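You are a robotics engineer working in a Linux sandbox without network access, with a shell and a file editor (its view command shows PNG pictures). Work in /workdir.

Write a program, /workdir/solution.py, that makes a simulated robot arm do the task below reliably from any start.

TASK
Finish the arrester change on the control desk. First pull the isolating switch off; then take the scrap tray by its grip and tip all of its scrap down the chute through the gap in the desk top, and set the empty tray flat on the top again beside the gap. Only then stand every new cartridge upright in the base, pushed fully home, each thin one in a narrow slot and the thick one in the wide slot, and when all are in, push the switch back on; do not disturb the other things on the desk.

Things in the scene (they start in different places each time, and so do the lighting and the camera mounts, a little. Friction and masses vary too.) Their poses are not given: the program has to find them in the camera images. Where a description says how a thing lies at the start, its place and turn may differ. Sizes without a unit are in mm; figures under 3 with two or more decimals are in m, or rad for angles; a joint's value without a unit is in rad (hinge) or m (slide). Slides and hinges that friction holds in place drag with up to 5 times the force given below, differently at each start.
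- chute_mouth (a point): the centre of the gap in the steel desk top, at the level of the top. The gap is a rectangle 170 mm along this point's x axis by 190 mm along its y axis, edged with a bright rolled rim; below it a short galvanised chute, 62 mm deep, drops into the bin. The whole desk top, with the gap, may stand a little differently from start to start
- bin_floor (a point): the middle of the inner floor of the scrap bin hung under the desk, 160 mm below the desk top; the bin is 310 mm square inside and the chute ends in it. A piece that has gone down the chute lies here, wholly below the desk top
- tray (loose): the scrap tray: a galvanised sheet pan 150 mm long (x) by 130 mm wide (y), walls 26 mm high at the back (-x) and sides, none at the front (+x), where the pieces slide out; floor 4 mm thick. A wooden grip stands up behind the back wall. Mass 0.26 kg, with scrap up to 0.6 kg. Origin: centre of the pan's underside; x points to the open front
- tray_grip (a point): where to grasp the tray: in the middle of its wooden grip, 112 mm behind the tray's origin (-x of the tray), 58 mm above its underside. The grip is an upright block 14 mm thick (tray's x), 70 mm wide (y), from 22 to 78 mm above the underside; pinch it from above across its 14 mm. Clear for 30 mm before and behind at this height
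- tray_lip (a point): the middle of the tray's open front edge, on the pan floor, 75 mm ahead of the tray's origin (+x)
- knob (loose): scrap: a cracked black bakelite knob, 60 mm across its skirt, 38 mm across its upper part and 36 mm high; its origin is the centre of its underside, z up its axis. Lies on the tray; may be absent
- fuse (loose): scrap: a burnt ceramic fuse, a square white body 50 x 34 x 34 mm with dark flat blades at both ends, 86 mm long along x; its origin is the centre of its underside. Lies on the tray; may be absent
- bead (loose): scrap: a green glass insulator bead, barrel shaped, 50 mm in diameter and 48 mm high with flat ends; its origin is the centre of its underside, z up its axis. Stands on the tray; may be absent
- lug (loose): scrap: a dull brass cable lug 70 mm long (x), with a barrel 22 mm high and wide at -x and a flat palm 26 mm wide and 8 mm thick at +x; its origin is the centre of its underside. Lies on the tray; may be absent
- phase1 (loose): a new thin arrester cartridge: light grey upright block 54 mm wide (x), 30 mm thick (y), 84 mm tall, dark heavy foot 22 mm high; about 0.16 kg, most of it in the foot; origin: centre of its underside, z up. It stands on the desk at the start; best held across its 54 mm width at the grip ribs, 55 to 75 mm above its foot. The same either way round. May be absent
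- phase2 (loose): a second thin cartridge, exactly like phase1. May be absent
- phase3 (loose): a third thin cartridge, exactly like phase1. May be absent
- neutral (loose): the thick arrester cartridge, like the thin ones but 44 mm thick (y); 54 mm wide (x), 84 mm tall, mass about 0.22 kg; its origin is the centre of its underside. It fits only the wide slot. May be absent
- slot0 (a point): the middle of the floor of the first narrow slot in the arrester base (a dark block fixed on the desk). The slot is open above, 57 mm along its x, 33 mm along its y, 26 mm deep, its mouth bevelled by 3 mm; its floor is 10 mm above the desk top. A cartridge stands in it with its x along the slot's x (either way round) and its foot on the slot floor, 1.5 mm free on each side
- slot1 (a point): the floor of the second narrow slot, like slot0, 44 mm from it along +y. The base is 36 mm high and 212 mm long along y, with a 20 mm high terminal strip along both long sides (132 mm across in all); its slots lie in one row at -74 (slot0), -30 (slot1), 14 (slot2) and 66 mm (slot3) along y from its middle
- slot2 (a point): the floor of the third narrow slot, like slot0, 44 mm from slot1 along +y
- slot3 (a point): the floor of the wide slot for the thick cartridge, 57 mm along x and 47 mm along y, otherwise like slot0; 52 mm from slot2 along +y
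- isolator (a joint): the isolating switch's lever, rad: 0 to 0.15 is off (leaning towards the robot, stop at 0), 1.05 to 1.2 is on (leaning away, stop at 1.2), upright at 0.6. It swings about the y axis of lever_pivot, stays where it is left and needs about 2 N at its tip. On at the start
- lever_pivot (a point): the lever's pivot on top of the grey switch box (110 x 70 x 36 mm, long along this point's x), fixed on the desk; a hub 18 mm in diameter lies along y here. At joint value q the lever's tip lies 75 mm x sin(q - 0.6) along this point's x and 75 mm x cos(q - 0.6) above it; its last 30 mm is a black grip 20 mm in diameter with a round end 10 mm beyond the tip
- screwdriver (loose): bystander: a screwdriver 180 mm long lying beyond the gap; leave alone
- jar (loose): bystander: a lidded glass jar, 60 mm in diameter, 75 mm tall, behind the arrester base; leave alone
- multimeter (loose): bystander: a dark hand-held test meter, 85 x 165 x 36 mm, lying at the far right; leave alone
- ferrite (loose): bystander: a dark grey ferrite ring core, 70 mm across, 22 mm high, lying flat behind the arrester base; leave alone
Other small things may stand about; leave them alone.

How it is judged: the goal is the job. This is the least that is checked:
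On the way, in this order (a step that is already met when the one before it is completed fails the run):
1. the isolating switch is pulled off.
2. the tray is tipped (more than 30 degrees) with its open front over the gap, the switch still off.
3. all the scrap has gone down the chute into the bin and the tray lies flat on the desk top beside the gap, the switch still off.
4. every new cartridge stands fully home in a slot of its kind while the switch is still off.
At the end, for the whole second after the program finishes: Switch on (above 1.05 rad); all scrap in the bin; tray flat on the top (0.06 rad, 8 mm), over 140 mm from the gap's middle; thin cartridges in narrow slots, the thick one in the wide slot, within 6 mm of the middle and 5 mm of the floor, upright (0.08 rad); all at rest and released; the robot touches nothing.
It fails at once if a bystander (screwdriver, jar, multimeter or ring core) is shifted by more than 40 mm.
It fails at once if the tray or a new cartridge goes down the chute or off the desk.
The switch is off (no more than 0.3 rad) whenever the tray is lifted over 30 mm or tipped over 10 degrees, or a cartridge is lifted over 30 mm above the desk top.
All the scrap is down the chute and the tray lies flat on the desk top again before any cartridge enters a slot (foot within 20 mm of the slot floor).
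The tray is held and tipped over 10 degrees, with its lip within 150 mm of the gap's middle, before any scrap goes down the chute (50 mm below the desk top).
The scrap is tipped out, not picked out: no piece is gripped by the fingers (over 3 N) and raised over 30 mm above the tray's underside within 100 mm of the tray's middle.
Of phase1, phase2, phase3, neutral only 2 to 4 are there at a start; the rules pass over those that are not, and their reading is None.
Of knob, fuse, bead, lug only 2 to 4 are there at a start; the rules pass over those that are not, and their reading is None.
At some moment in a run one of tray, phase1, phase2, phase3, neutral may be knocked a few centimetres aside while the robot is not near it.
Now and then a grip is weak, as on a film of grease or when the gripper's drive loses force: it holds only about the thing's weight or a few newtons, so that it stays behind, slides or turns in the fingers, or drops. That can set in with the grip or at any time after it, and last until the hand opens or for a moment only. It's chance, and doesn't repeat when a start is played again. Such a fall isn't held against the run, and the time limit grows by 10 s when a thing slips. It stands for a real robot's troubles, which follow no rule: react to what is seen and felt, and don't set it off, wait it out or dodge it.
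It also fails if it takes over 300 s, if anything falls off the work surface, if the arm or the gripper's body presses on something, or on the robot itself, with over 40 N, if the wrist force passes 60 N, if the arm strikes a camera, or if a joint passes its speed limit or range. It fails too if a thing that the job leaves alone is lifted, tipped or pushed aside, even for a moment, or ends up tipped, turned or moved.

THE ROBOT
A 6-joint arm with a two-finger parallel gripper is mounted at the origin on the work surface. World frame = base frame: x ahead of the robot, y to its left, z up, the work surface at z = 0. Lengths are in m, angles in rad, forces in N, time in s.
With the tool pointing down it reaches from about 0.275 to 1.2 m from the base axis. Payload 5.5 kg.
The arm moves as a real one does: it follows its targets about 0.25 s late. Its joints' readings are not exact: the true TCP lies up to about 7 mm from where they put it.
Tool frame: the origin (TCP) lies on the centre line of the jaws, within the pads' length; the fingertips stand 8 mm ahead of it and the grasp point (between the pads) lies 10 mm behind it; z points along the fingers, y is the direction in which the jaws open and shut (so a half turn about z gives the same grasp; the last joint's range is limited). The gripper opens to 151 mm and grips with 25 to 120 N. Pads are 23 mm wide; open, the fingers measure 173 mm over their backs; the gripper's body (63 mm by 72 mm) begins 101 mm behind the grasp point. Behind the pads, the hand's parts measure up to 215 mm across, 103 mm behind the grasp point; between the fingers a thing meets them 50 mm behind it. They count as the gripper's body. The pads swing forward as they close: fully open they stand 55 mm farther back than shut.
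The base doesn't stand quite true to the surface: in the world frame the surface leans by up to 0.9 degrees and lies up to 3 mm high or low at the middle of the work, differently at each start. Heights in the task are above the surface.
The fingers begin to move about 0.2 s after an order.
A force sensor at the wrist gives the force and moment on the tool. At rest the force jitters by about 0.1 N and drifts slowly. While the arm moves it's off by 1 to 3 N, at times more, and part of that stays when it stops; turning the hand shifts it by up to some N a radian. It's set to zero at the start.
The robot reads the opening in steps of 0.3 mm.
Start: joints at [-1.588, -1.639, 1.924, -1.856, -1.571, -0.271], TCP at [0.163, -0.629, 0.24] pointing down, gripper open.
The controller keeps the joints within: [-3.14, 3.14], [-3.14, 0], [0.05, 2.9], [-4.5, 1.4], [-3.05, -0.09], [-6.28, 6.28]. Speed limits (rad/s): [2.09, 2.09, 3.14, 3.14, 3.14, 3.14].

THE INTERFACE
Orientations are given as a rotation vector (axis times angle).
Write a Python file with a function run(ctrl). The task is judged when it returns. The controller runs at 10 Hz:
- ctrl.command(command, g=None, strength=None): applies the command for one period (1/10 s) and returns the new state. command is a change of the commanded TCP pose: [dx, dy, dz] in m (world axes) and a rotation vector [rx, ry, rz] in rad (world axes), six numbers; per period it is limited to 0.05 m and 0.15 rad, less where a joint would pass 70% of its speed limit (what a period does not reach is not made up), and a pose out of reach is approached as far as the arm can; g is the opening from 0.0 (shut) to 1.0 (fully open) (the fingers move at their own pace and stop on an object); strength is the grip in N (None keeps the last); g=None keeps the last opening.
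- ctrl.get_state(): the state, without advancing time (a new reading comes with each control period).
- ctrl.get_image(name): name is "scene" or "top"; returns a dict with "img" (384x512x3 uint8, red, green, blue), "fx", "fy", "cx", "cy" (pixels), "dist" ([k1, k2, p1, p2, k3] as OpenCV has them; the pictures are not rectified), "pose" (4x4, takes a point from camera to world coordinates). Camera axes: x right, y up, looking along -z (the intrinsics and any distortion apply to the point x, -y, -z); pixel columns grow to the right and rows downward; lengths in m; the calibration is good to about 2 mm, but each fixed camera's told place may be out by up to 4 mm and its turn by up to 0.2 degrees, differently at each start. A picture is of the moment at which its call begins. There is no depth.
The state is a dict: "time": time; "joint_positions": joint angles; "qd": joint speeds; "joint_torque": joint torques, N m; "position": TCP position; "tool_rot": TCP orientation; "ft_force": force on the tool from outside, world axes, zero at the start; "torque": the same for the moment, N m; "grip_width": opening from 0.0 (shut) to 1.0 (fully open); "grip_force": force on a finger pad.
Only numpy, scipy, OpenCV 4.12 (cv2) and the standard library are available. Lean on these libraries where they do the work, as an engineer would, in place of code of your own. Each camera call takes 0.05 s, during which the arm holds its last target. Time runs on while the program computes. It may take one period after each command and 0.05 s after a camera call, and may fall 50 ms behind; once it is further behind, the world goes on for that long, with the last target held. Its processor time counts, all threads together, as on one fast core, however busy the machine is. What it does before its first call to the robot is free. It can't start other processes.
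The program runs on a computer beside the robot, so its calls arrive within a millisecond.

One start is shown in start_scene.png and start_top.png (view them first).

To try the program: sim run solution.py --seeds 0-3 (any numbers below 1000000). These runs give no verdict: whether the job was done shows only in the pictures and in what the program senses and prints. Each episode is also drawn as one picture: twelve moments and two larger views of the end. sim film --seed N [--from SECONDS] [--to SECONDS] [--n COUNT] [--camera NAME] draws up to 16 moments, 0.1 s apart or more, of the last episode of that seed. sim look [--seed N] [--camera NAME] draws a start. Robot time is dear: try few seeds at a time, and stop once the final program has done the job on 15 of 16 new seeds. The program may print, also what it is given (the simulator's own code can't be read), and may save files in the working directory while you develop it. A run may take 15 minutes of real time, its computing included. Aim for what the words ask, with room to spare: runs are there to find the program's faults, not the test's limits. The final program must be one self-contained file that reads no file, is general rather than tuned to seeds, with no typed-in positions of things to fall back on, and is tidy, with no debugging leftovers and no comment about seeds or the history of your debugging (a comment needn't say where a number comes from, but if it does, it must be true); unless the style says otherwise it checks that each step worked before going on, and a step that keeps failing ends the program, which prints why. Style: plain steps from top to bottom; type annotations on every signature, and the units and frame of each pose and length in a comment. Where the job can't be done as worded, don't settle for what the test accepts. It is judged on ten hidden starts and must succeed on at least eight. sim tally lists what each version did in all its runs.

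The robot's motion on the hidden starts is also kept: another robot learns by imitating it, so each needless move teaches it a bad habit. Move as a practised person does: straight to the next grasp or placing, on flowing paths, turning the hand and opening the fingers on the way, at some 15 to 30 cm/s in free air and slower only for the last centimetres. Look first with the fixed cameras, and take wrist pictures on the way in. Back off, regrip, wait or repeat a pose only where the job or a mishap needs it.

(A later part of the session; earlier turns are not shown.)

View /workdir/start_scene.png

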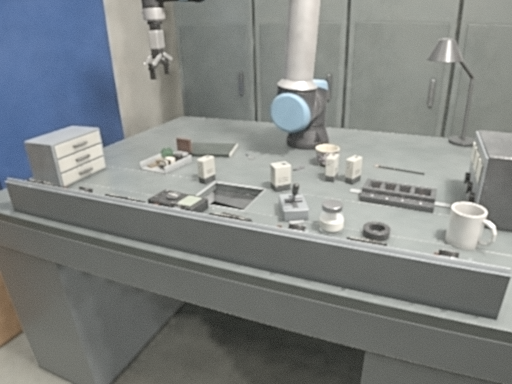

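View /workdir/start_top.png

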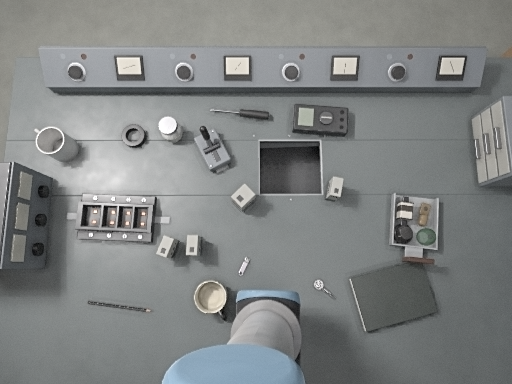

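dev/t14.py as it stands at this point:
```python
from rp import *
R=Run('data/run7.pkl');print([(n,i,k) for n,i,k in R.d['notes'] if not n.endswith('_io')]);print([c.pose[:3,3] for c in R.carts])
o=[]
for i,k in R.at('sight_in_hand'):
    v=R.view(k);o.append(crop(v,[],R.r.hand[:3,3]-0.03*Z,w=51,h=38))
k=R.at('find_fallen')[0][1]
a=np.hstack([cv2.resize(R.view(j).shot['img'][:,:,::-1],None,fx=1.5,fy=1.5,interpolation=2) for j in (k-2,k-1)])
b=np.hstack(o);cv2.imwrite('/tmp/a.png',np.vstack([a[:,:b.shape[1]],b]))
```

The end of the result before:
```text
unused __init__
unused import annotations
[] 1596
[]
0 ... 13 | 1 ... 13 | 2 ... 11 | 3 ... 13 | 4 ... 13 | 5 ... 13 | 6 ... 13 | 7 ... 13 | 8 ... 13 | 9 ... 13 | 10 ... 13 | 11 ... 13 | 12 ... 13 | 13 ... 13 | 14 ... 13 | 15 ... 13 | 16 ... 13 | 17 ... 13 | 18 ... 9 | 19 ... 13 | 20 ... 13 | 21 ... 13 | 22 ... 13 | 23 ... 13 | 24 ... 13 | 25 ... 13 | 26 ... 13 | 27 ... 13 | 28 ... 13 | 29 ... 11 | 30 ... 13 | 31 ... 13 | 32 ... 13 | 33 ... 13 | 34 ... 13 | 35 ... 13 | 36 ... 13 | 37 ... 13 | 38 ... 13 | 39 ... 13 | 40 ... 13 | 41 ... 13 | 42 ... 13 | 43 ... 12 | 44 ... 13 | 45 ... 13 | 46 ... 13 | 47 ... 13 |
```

```bash
cd /workdir && cat > dev/ends.py <<'E'
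import sys,glob,cv2,numpy as np,os
o=[]
for s in sys.argv[1:]:
    f=max(glob.glob(f'/workdir/pics/film_*_{s}.png'),key=os.path.getmtime);im=cv2.imread(f)[675:]
    a=im[60:390,:600];b=cv2.resize(im[120:300,700:1150],(825,330),interpolation=cv2.INTER_CUBIC)
    r=np.hstack([a,b]);cv2.putText(r,s,(5,25),0,.9,(0,255,255),2);o.append(r)
cv2.imwrite('/tmp/a.png',np.vstack(o))
E
sim run solution.py --seeds 100-103 | grep -v drawn; python3 dev/ends.py 100 101 102 103
```

View /tmp/a.png

```text
seed 100: ran (75.6 s, 1.5 s of it while the program computed)
  peaks (forces smoothed over 0.04 s; joint_speed as a share of its limit): {'wrist_N': 26.82, 'joint_speed': 0.43}
  printed:
    A thing has moved by 34 mm; following it.
    The arrester change is done.
seed 101: ran (76.27 s, 1.47 s of it while the program computed)
  peaks (forces smoothed over 0.04 s; joint_speed as a share of its limit): {'wrist_N': 19.66, 'joint_speed': 0.41}
  printed:
    The arrester change is done.
seed 102: ran (63.53 s, 1.48 s of it while the program computed)
  peaks (forces smoothed over 0.04 s; joint_speed as a share of its limit): {'wrist_N': 23.62, 'joint_speed': 0.28}
  printed:
    A thing has moved by 43 mm; following it.
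    The arrester change is done.
seed 103: ran (80.82 s, 1.87 s of it while the program computed)
  peaks (forces smoothed over 0.04 s; joint_speed as a share of its limit): {'wrist_N': 30.4, 'joint_speed': 0.48}
  printed:
    Mishap: a thing is not seen where it was.
    The arrester change is done.
4 run
```

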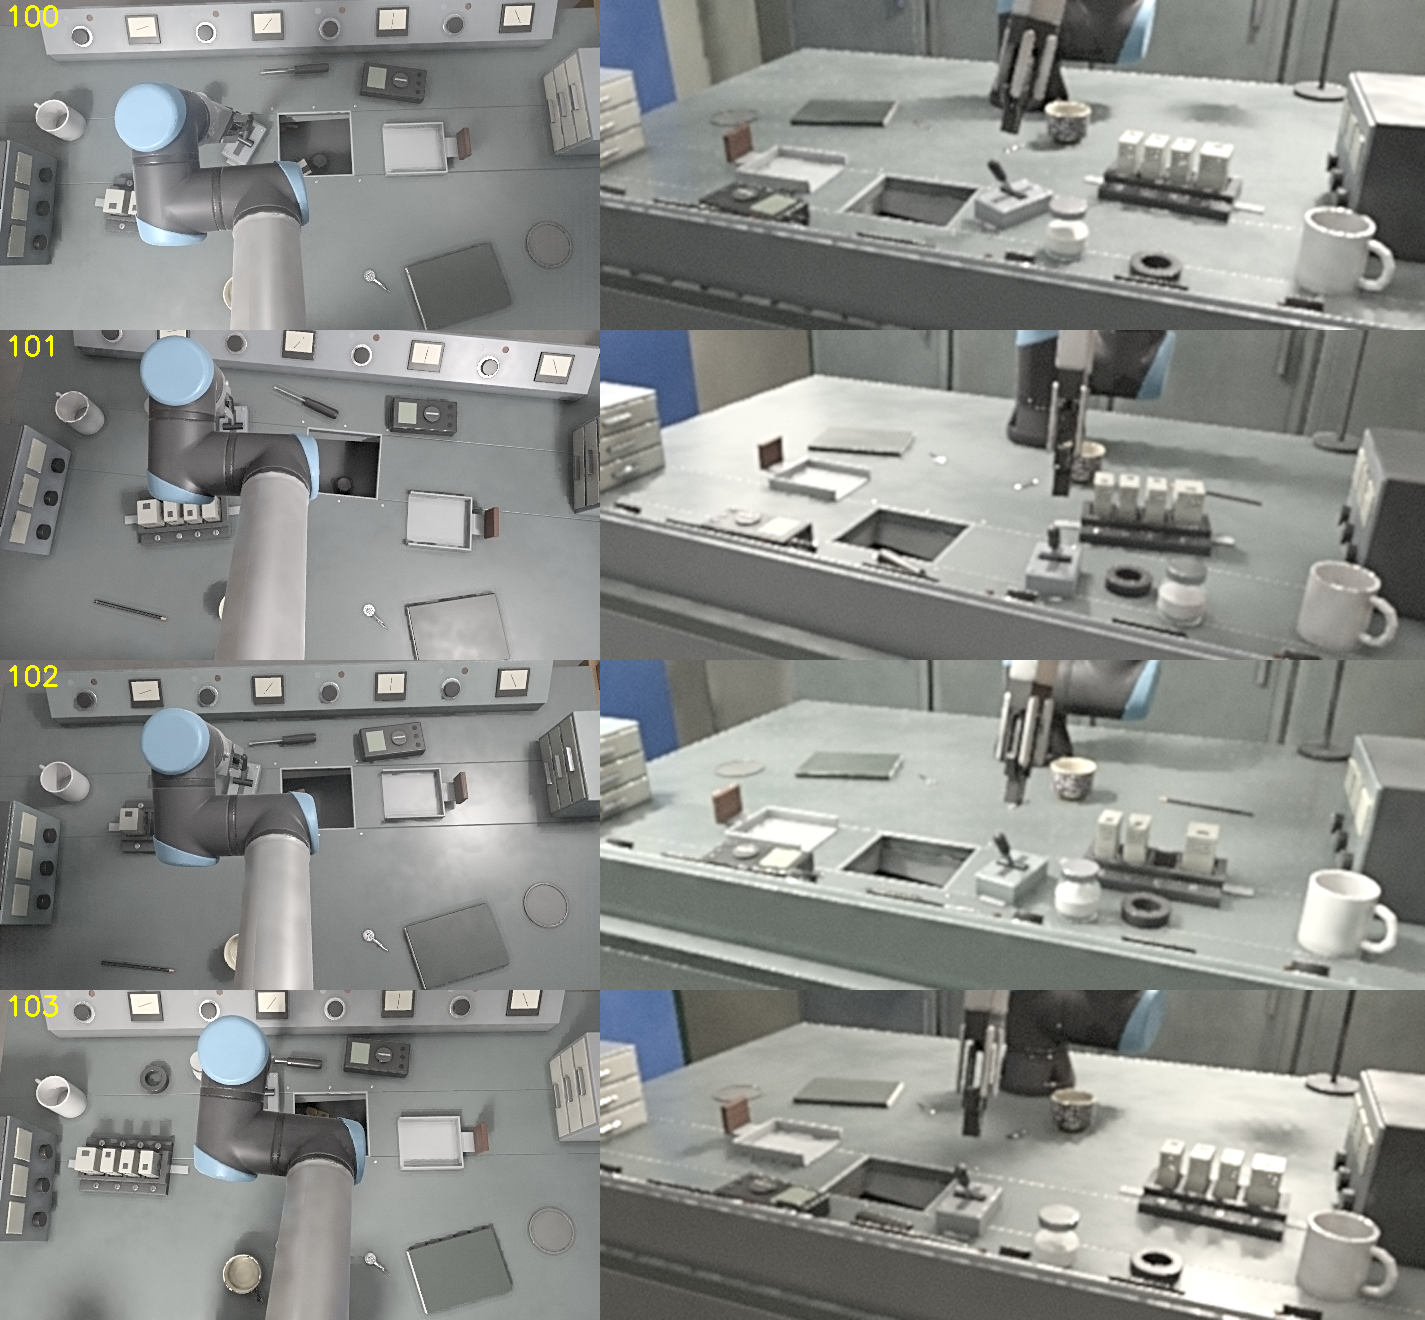

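```bash
cd /workdir && sim run solution.py --seeds 104-109 | grep -v drawn; python3 dev/ends.py 104 105 106 107 108 109
```

View /tmp/a.png

```text
seed 104: ran (74.27 s, 1.17 s of it while the program computed)
  peaks (forces smoothed over 0.04 s; joint_speed as a share of its limit): {'wrist_N': 27.89, 'joint_speed': 0.39}
  printed:
    A thing has moved by 42 mm; following it.
    The arrester change is done.
seed 105: ran (57.46 s, 1.16 s of it while the program computed)
  peaks (forces smoothed over 0.04 s; joint_speed as a share of its limit): {'wrist_N': 29.41, 'joint_speed': 0.37}
  printed:
    The grip gives way; gripping again.
    The arrester change is done.
seed 106: ran (74.89 s, 1.49 s of it while the program computed)
  peaks (forces smoothed over 0.04 s; joint_speed as a share of its limit): {'wrist_N': 18.37, 'joint_speed': 0.47}
  printed:
    The arrester change is done.
seed 107: ran (54.21 s, 1.21 s of it while the program computed)
  peaks (forces smoothed over 0.04 s; joint_speed as a share of its limit): {'wrist_N': 24.03, 'joint_speed': 0.41}
  printed:
    The arrester change is done.
seed 108: ran (63.67 s, 1.57 s of it while the program computed)
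  peaks (forces smoothed over 0.04 s; joint_speed as a share of its limit): {'wrist_N': 26.28, 'joint_speed': 0.37}
  printed:
    The arrester change is done.
seed 109: ran (71.5 s, 1.2 s of it while the program computed)
  peaks (forces smoothed over 0.04 s; joint_speed as a share of its limit): {'wrist_N': 27.8, 'joint_speed': 0.51}
  printed:
    The grip gives way; gripping again.
    The grip gives way; gripping again.
    The arrester change is done.
6 run
```

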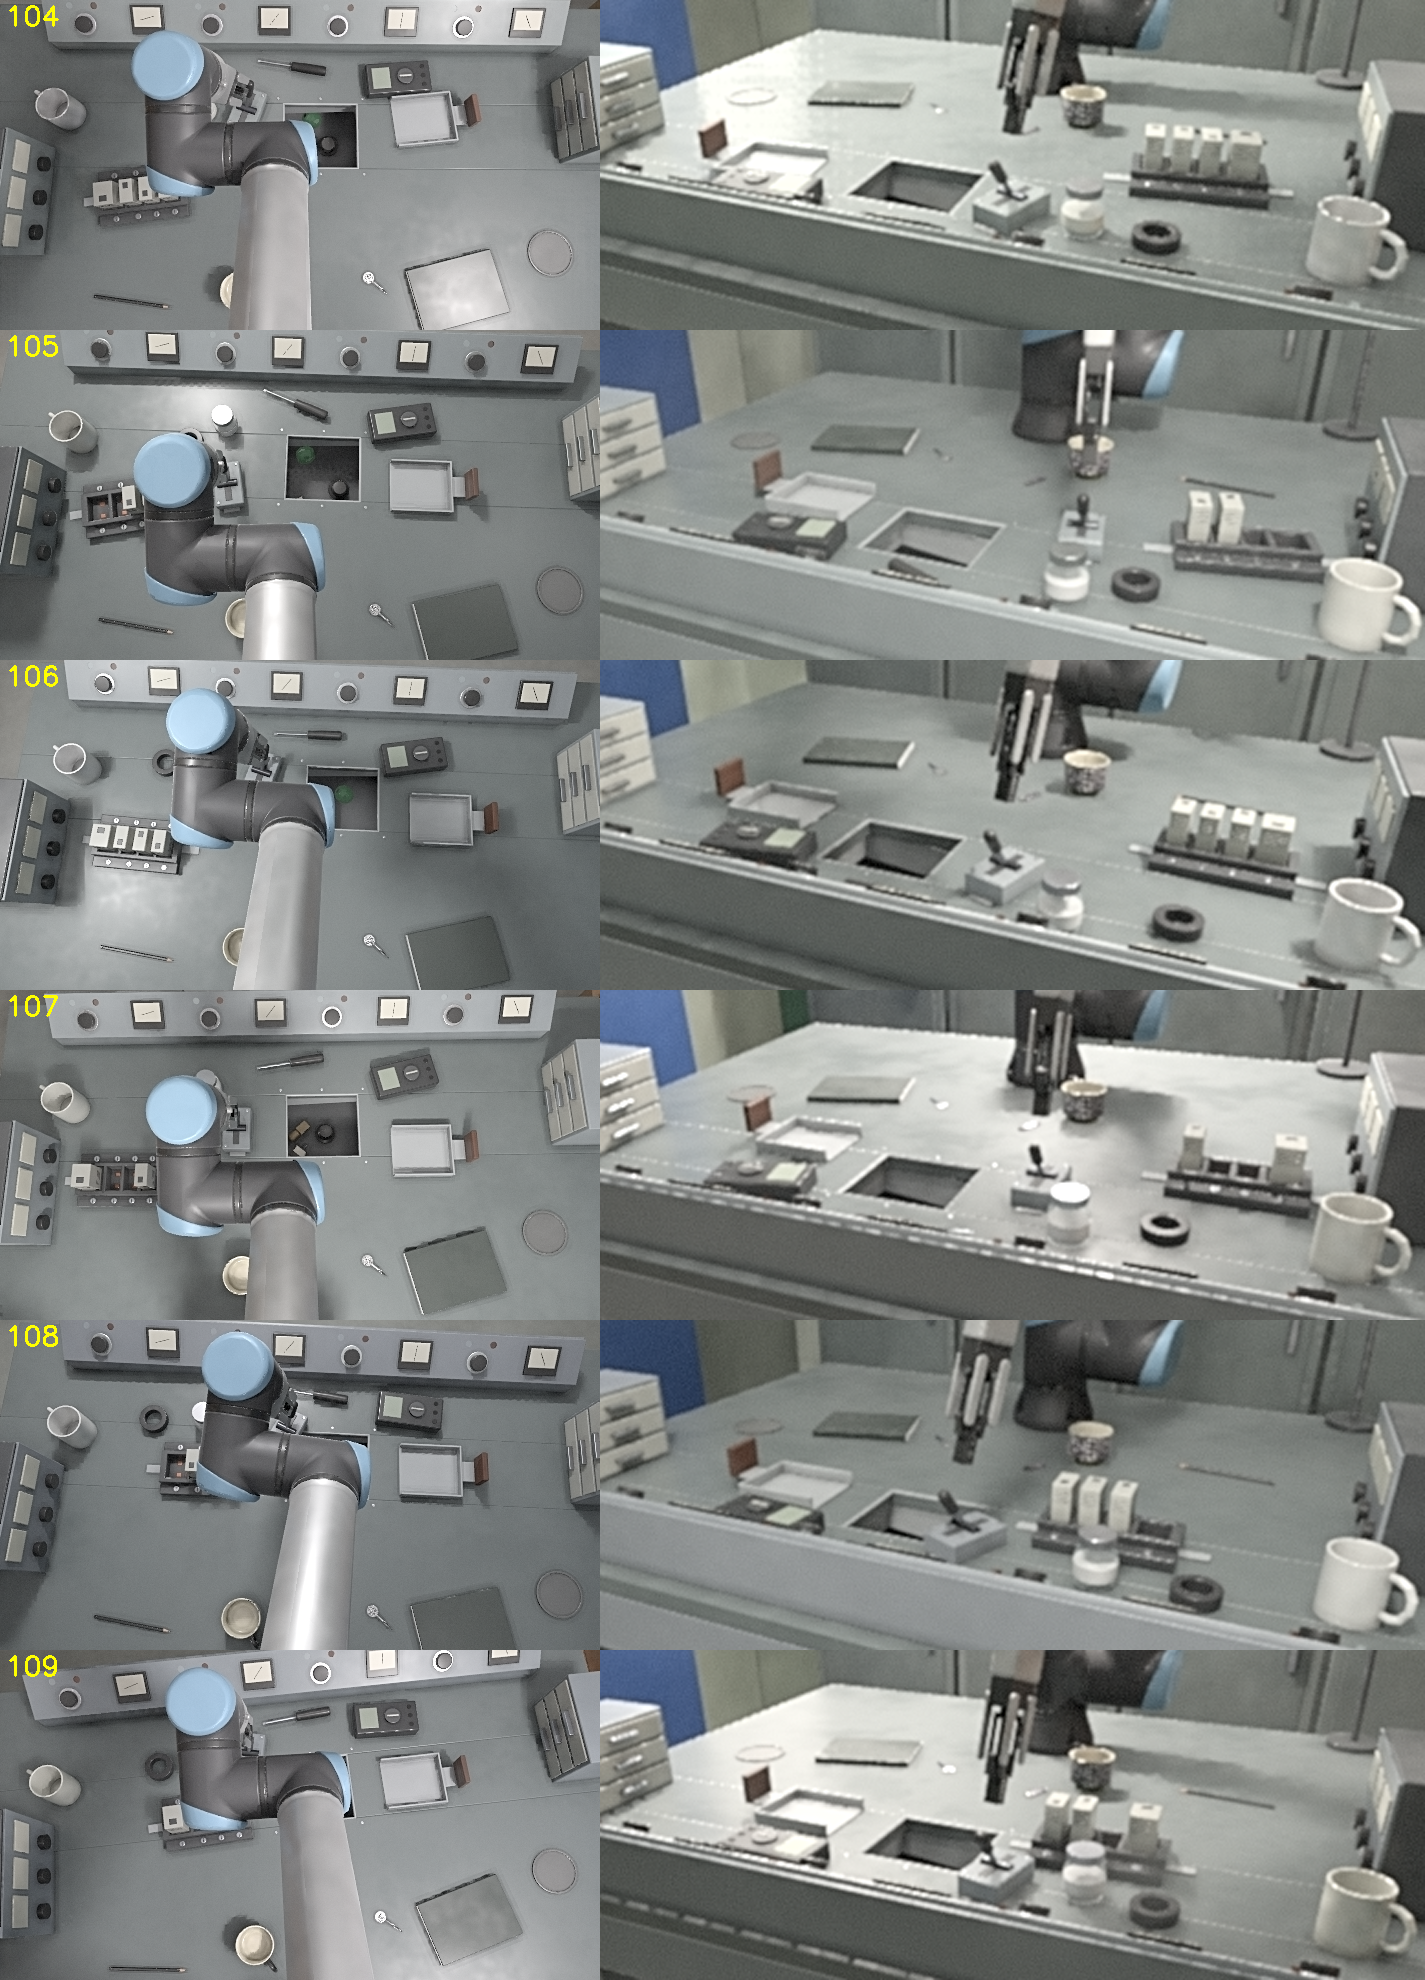

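```bash
cd /workdir && sim run solution.py --seeds 110-115 | grep -v drawn; python3 dev/ends.py 110 111 112 113 114 115; sim tally
```

View /tmp/a.png

```text
seed 110: ran (251.12 s, 3.82 s of it while the program computed)
  peaks (forces smoothed over 0.04 s; joint_speed as a share of its limit): {'wrist_N': 31.26, 'joint_speed': 0.37}
  printed:
    Mishap: a cartridge would not go in and is put down for a fresh grip.
    Mishap: a cartridge would not go in and is put down for a fresh grip.
    Mishap: a cartridge would not go in and is put down for a fresh grip.
    Mishap: a cartridge would not go in and is put down for a fresh grip.
    Mishap: a cartridge would not go in and is put down for a fresh grip.
    Mishap: a cartridge would not go in and is put down for a fresh grip.
    Mishap: a cartridge would not go in and is put down for a fresh grip.
    Mishap: a cartridge would not go in and is put down for a fresh grip.
    Mishap: a cartridge would not go in and is put down for a fresh grip.
    Stopped: the cartridges could not all be fitted.
seed 111: ran (62.96 s, 1.36 s of it while the program computed)
  peaks (forces smoothed over 0.04 s; joint_speed as a share of its limit): {'wrist_N': 29.16, 'joint_speed': 0.32}
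  printed:
    A thing has moved by 75 mm; following it.
    The grip gives way; gripping again.
    The arrester change is done.
seed 112: ran (77.63 s, 1.38 s of it while the program computed)
  peaks (forces smoothed over 0.04 s; joint_speed as a share of its limit): {'wrist_N': 17.19, 'joint_speed': 0.37}
  printed:
    A thing has moved by 59 mm; following it.
    The arrester change is done.
seed 113: ran (81.44 s, 1.49 s of it while the program computed)
  peaks (forces smoothed over 0.04 s; joint_speed as a share of its limit): {'wrist_N': 24.06, 'joint_speed': 0.54}
  printed:
    The arrester change is done.
seed 114: ran (80.88 s, 1.73 s of it while the program computed)
  peaks (forces smoothed over 0.04 s; joint_speed as a share of its limit): {'wrist_N': 23.14, 'joint_speed': 0.49}
  printed:
    A thing has moved by 63 mm; following it.
    Mishap: the tray slid in the fingers.
    The arrester change is done.
seed 115: ran (63.79 s, 1.54 s of it while the program computed)
  peaks (forces smoothed over 0.04 s; joint_speed as a share of its limit): {'wrist_N': 25.19, 'joint_speed': 0.34}
  printed:
    A thing has moved by 52 mm; following it.
    The arrester change is done.
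6 run
versions 1-4: 52 runs
version 5, dev/x3.py: 1 runs, on seeds 8; peak wrist force 32 N, highest fall 0 mm, largest shift of a thing to be left alone 0 mm
version 6, dev/wrap.py: 4 runs, on seeds 1-4; peak wrist force 66 N, highest fall 148 mm, largest shift of a thing to be left alone 0 mm
version 7, dev/wrap.py: 4 runs, on seeds 1-4; peak wrist force 63 N, highest fall 146 mm, largest shift of a thing to be left alone 0 mm
version 8, dev/wrapfeel.py: 3 runs, on seeds 1-3; peak wrist force 25 N, highest fall 140 mm, largest shift of a thing to be left alone 0 mm
version 9, dev/wrap.py: 4 runs, on seeds 4-7; peak wrist force 55 N, highest fall 147 mm, largest shift of a thing to be left alone 0 mm
version 10, dev/wrapprobe.py: 2 runs, on seeds 8-9; peak wrist force 28 N, highest fall 118 mm, largest shift of a thing to be left alone 0 mm
version 11, dev/dropdata.py: 3 runs, on seeds 18,26,29; peak wrist force 0 N, highest fall 0 mm, largest shift of a thing to be left alone 0 mm
version 12, dev/dropdata.py: 3 runs, on seeds 18,26,29; peak wrist force 24 N, highest fall 53 mm, largest shift of a thing to be left alone 0 mm
version 13, dev/wrapdrop.py: 3 runs, on seeds 19,22-23; peak wrist force 40 N, highest fall 62 mm, largest shift of a thing to be left alone 0 mm
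version 14, dev/wrap.py: 12 runs, on seeds 10-15,17,27,39,42,44-45; peak wrist force 32 N, highest fall 164 mm, largest shift of a thing to be left alone 0 mm
version 15, dev/wraptray.py: 6 runs, on seeds 30-35; peak wrist force 22 N, highest fall 142 mm, largest shift of a thing to be left alone 0 mm
version 16, solution.py as it stands: 16 runs, on seeds 100-115; peak wrist force 31 N, highest fall 161 mm, largest shift of a thing to be left alone 0 mm
```

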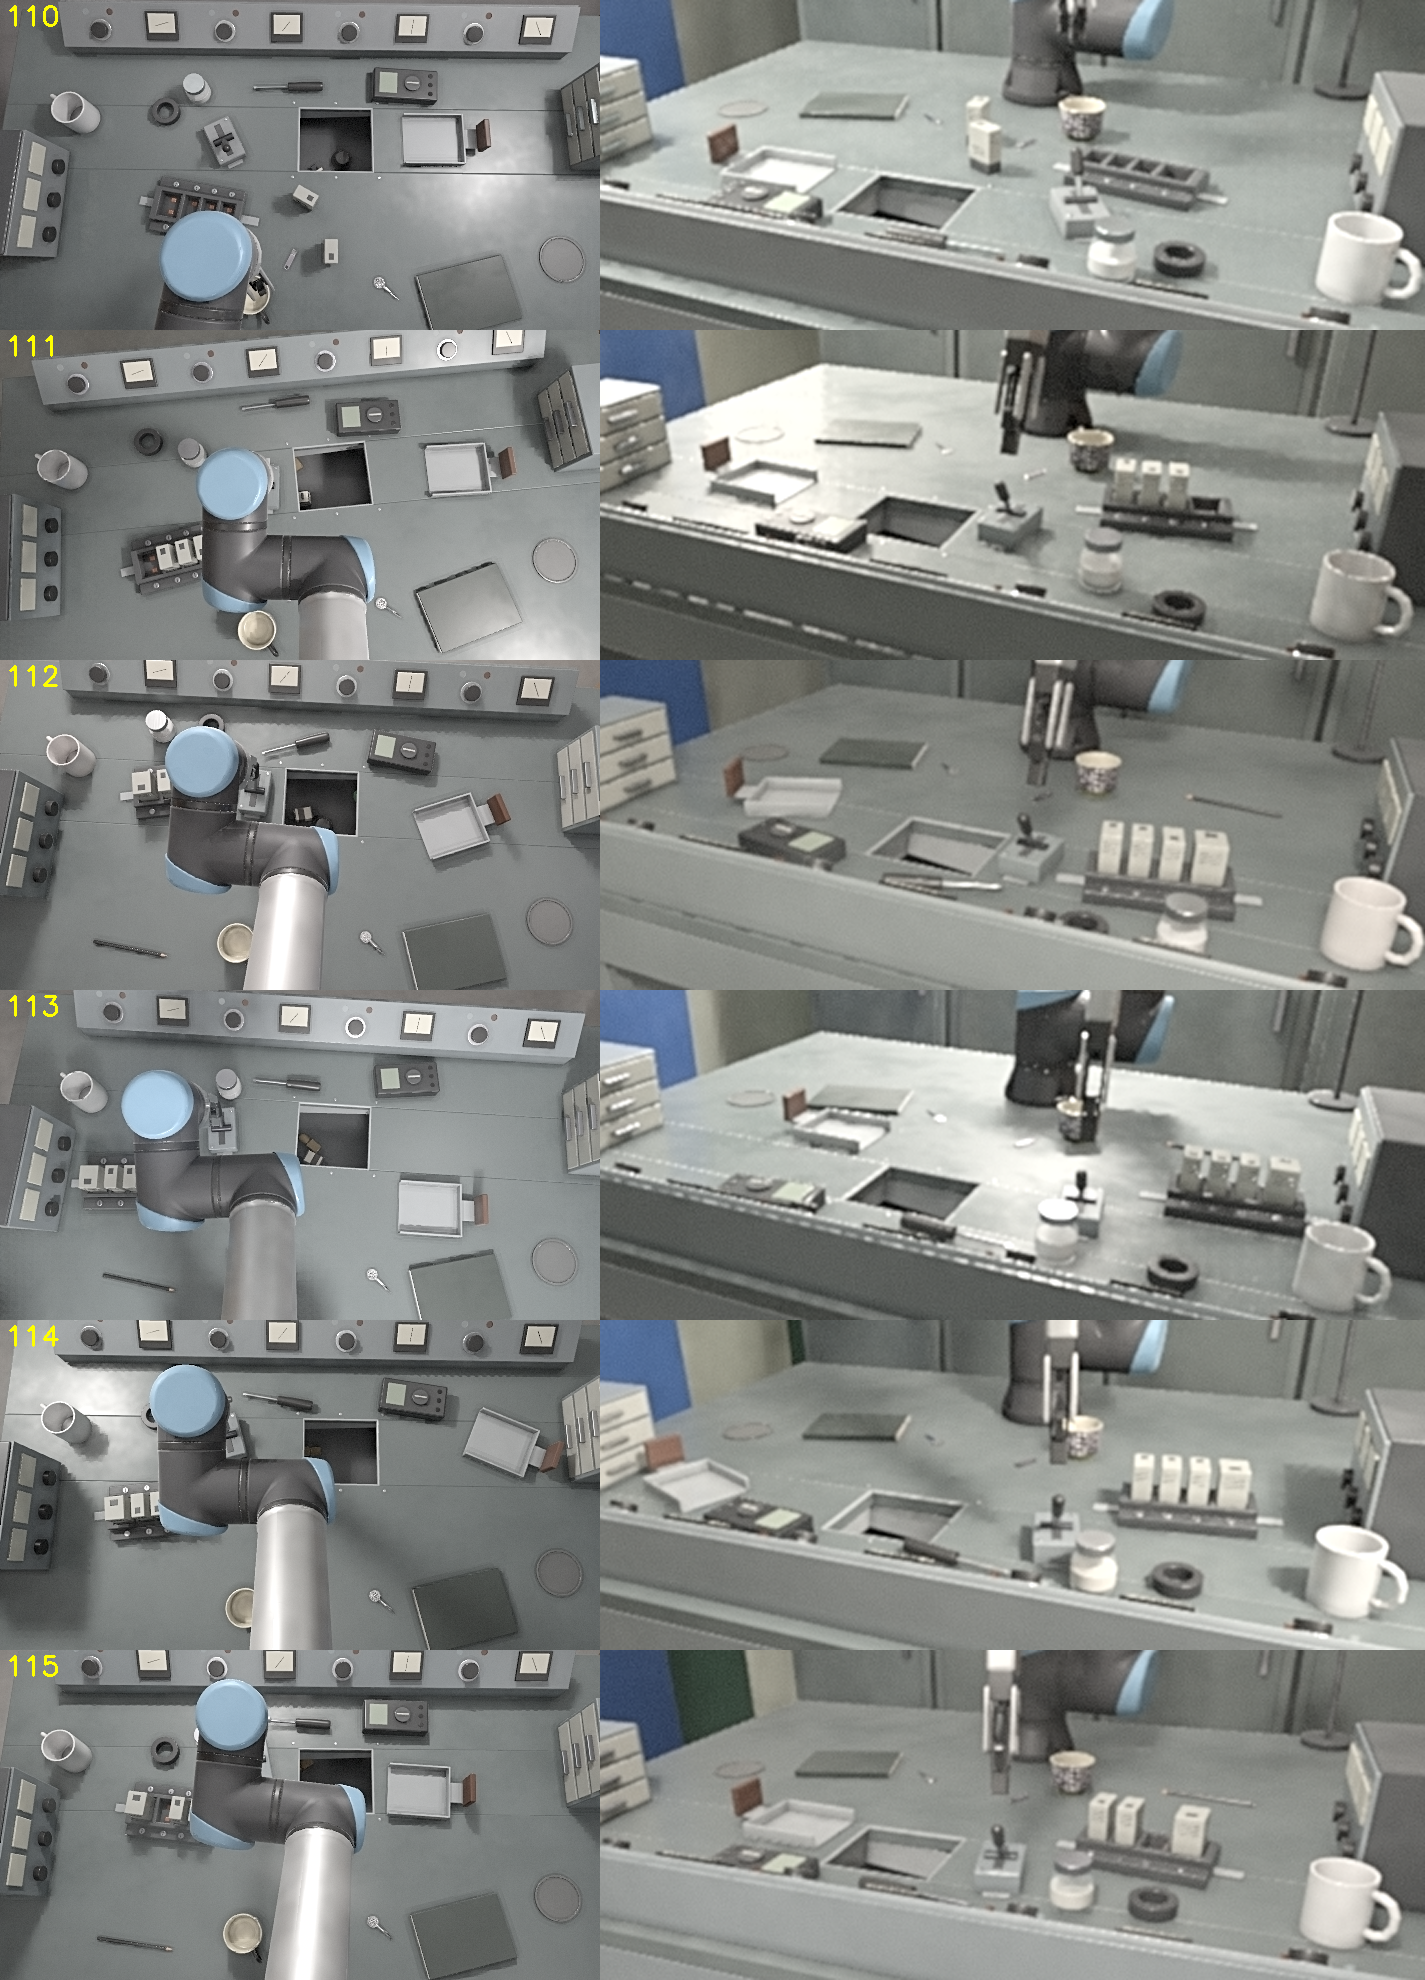

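```bash
cd /workdir && sim film --seed 110 --from 24 --to 39 --n 16 | tail -1; ls -t pics | head -3; python3 - <<'E'
import glob,os,cv2,numpy as np
f=max(glob.glob('/workdir/pics/part_*_110.png'),key=os.path.getmtime);im=cv2.imread(f);print(im.shape)
h,w=im.shape[0]//4,im.shape[1]//4
t=[]
for r in range(4):
    for c in range(4):
        a=im[r*h:(r+1)*h,c*w:(c+1)*w];b=cv2.resize(a[int(h*.2):int(h*.62),int(w*.5):int(w*.85)],None,fx=4,fy=4,interpolation=cv2.INTER_CUBIC);b[:16,:90]=a[:16,:90];t.append(b)
cv2.imwrite('/tmp/a.png',np.vstack([np.hstack(t[i:i+4]) for i in range(0,16,4)]))
E
```

View /tmp/a.png

```text
picture: /workdir/pics/part_2_110.png
part_2_110.png
film_113_115.png
film_113_114.png
(900, 1200, 3)
```

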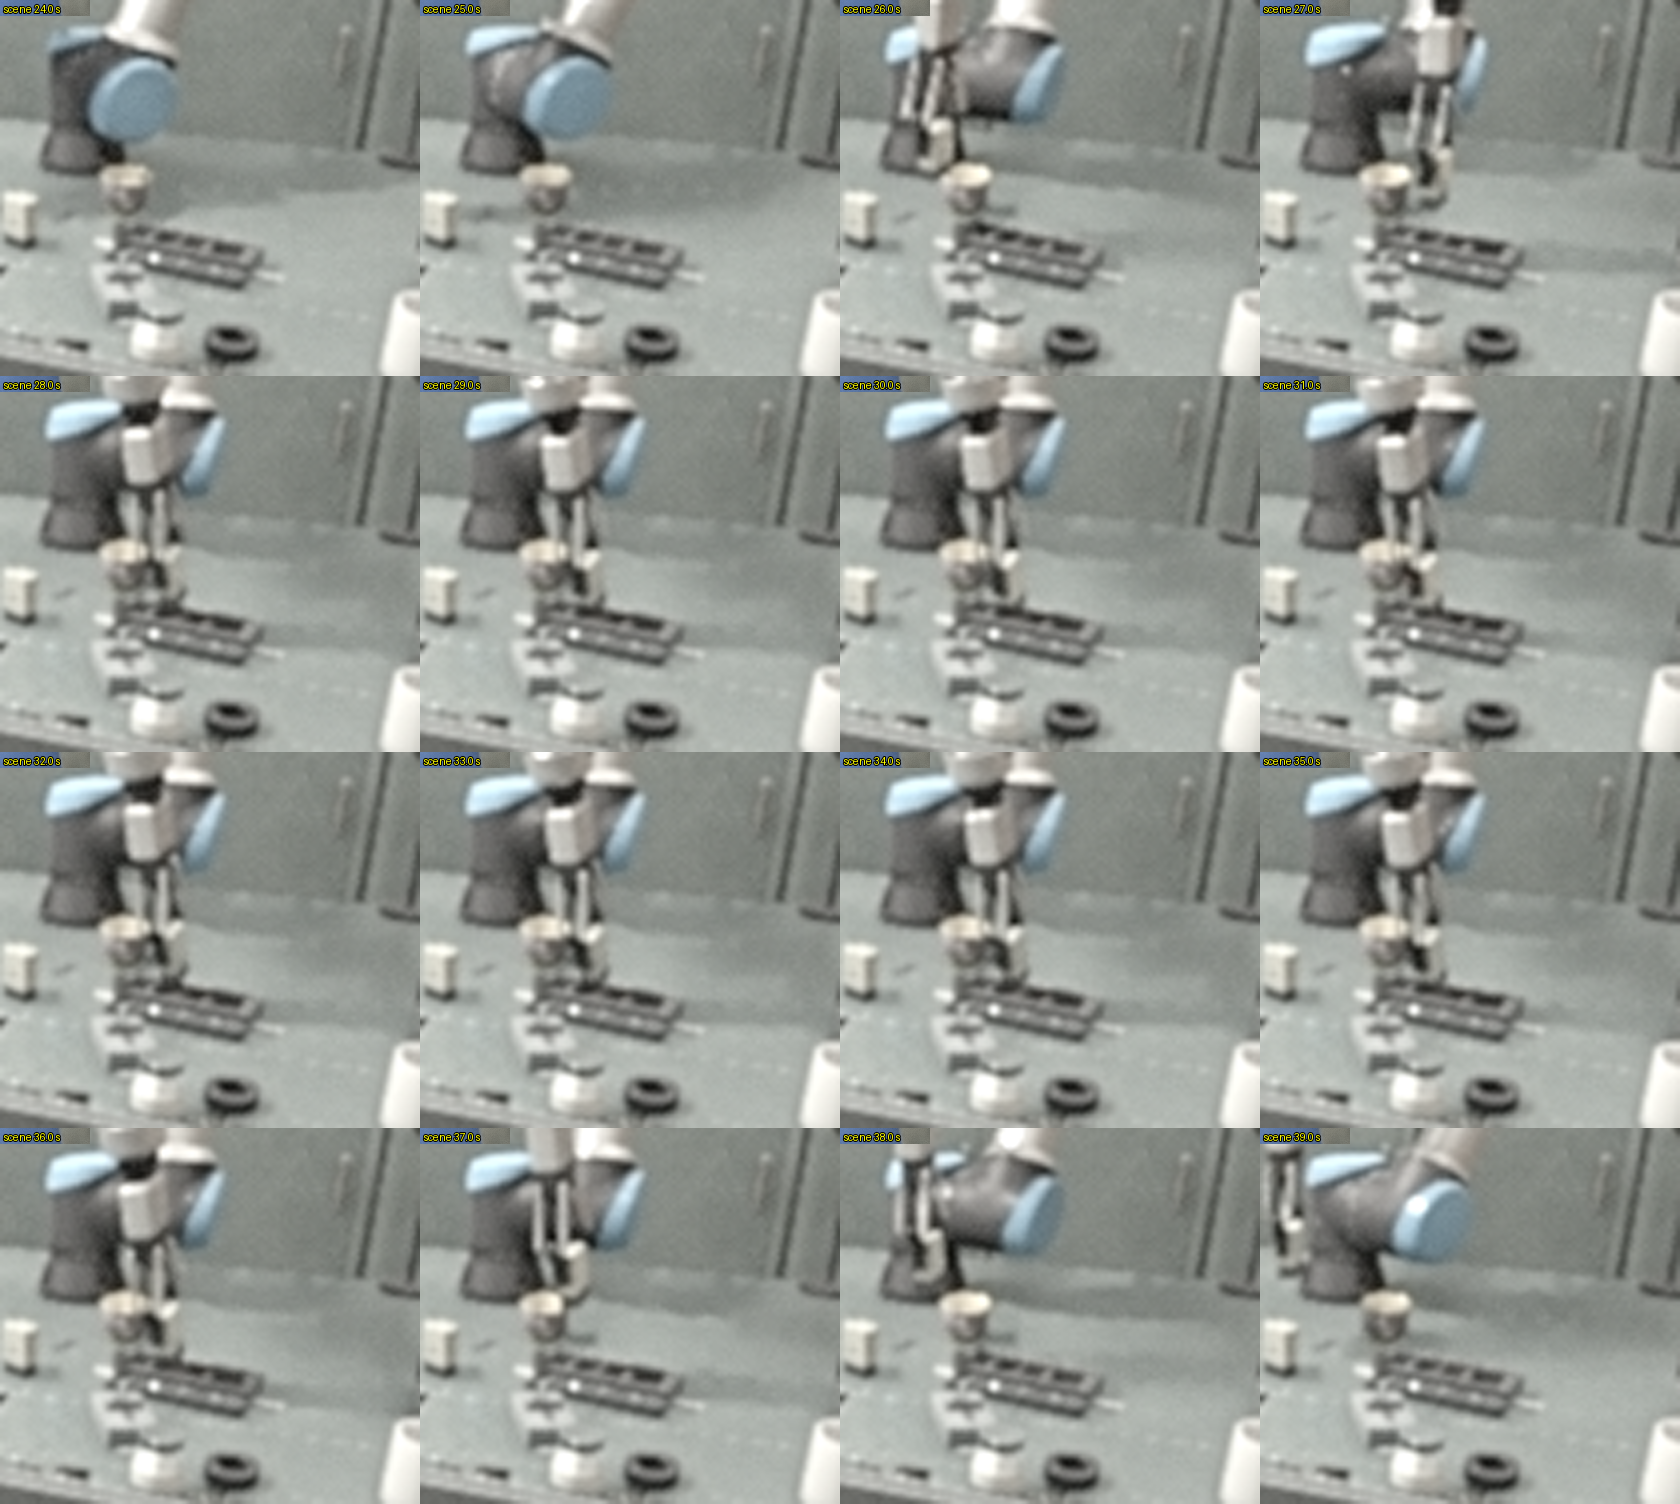

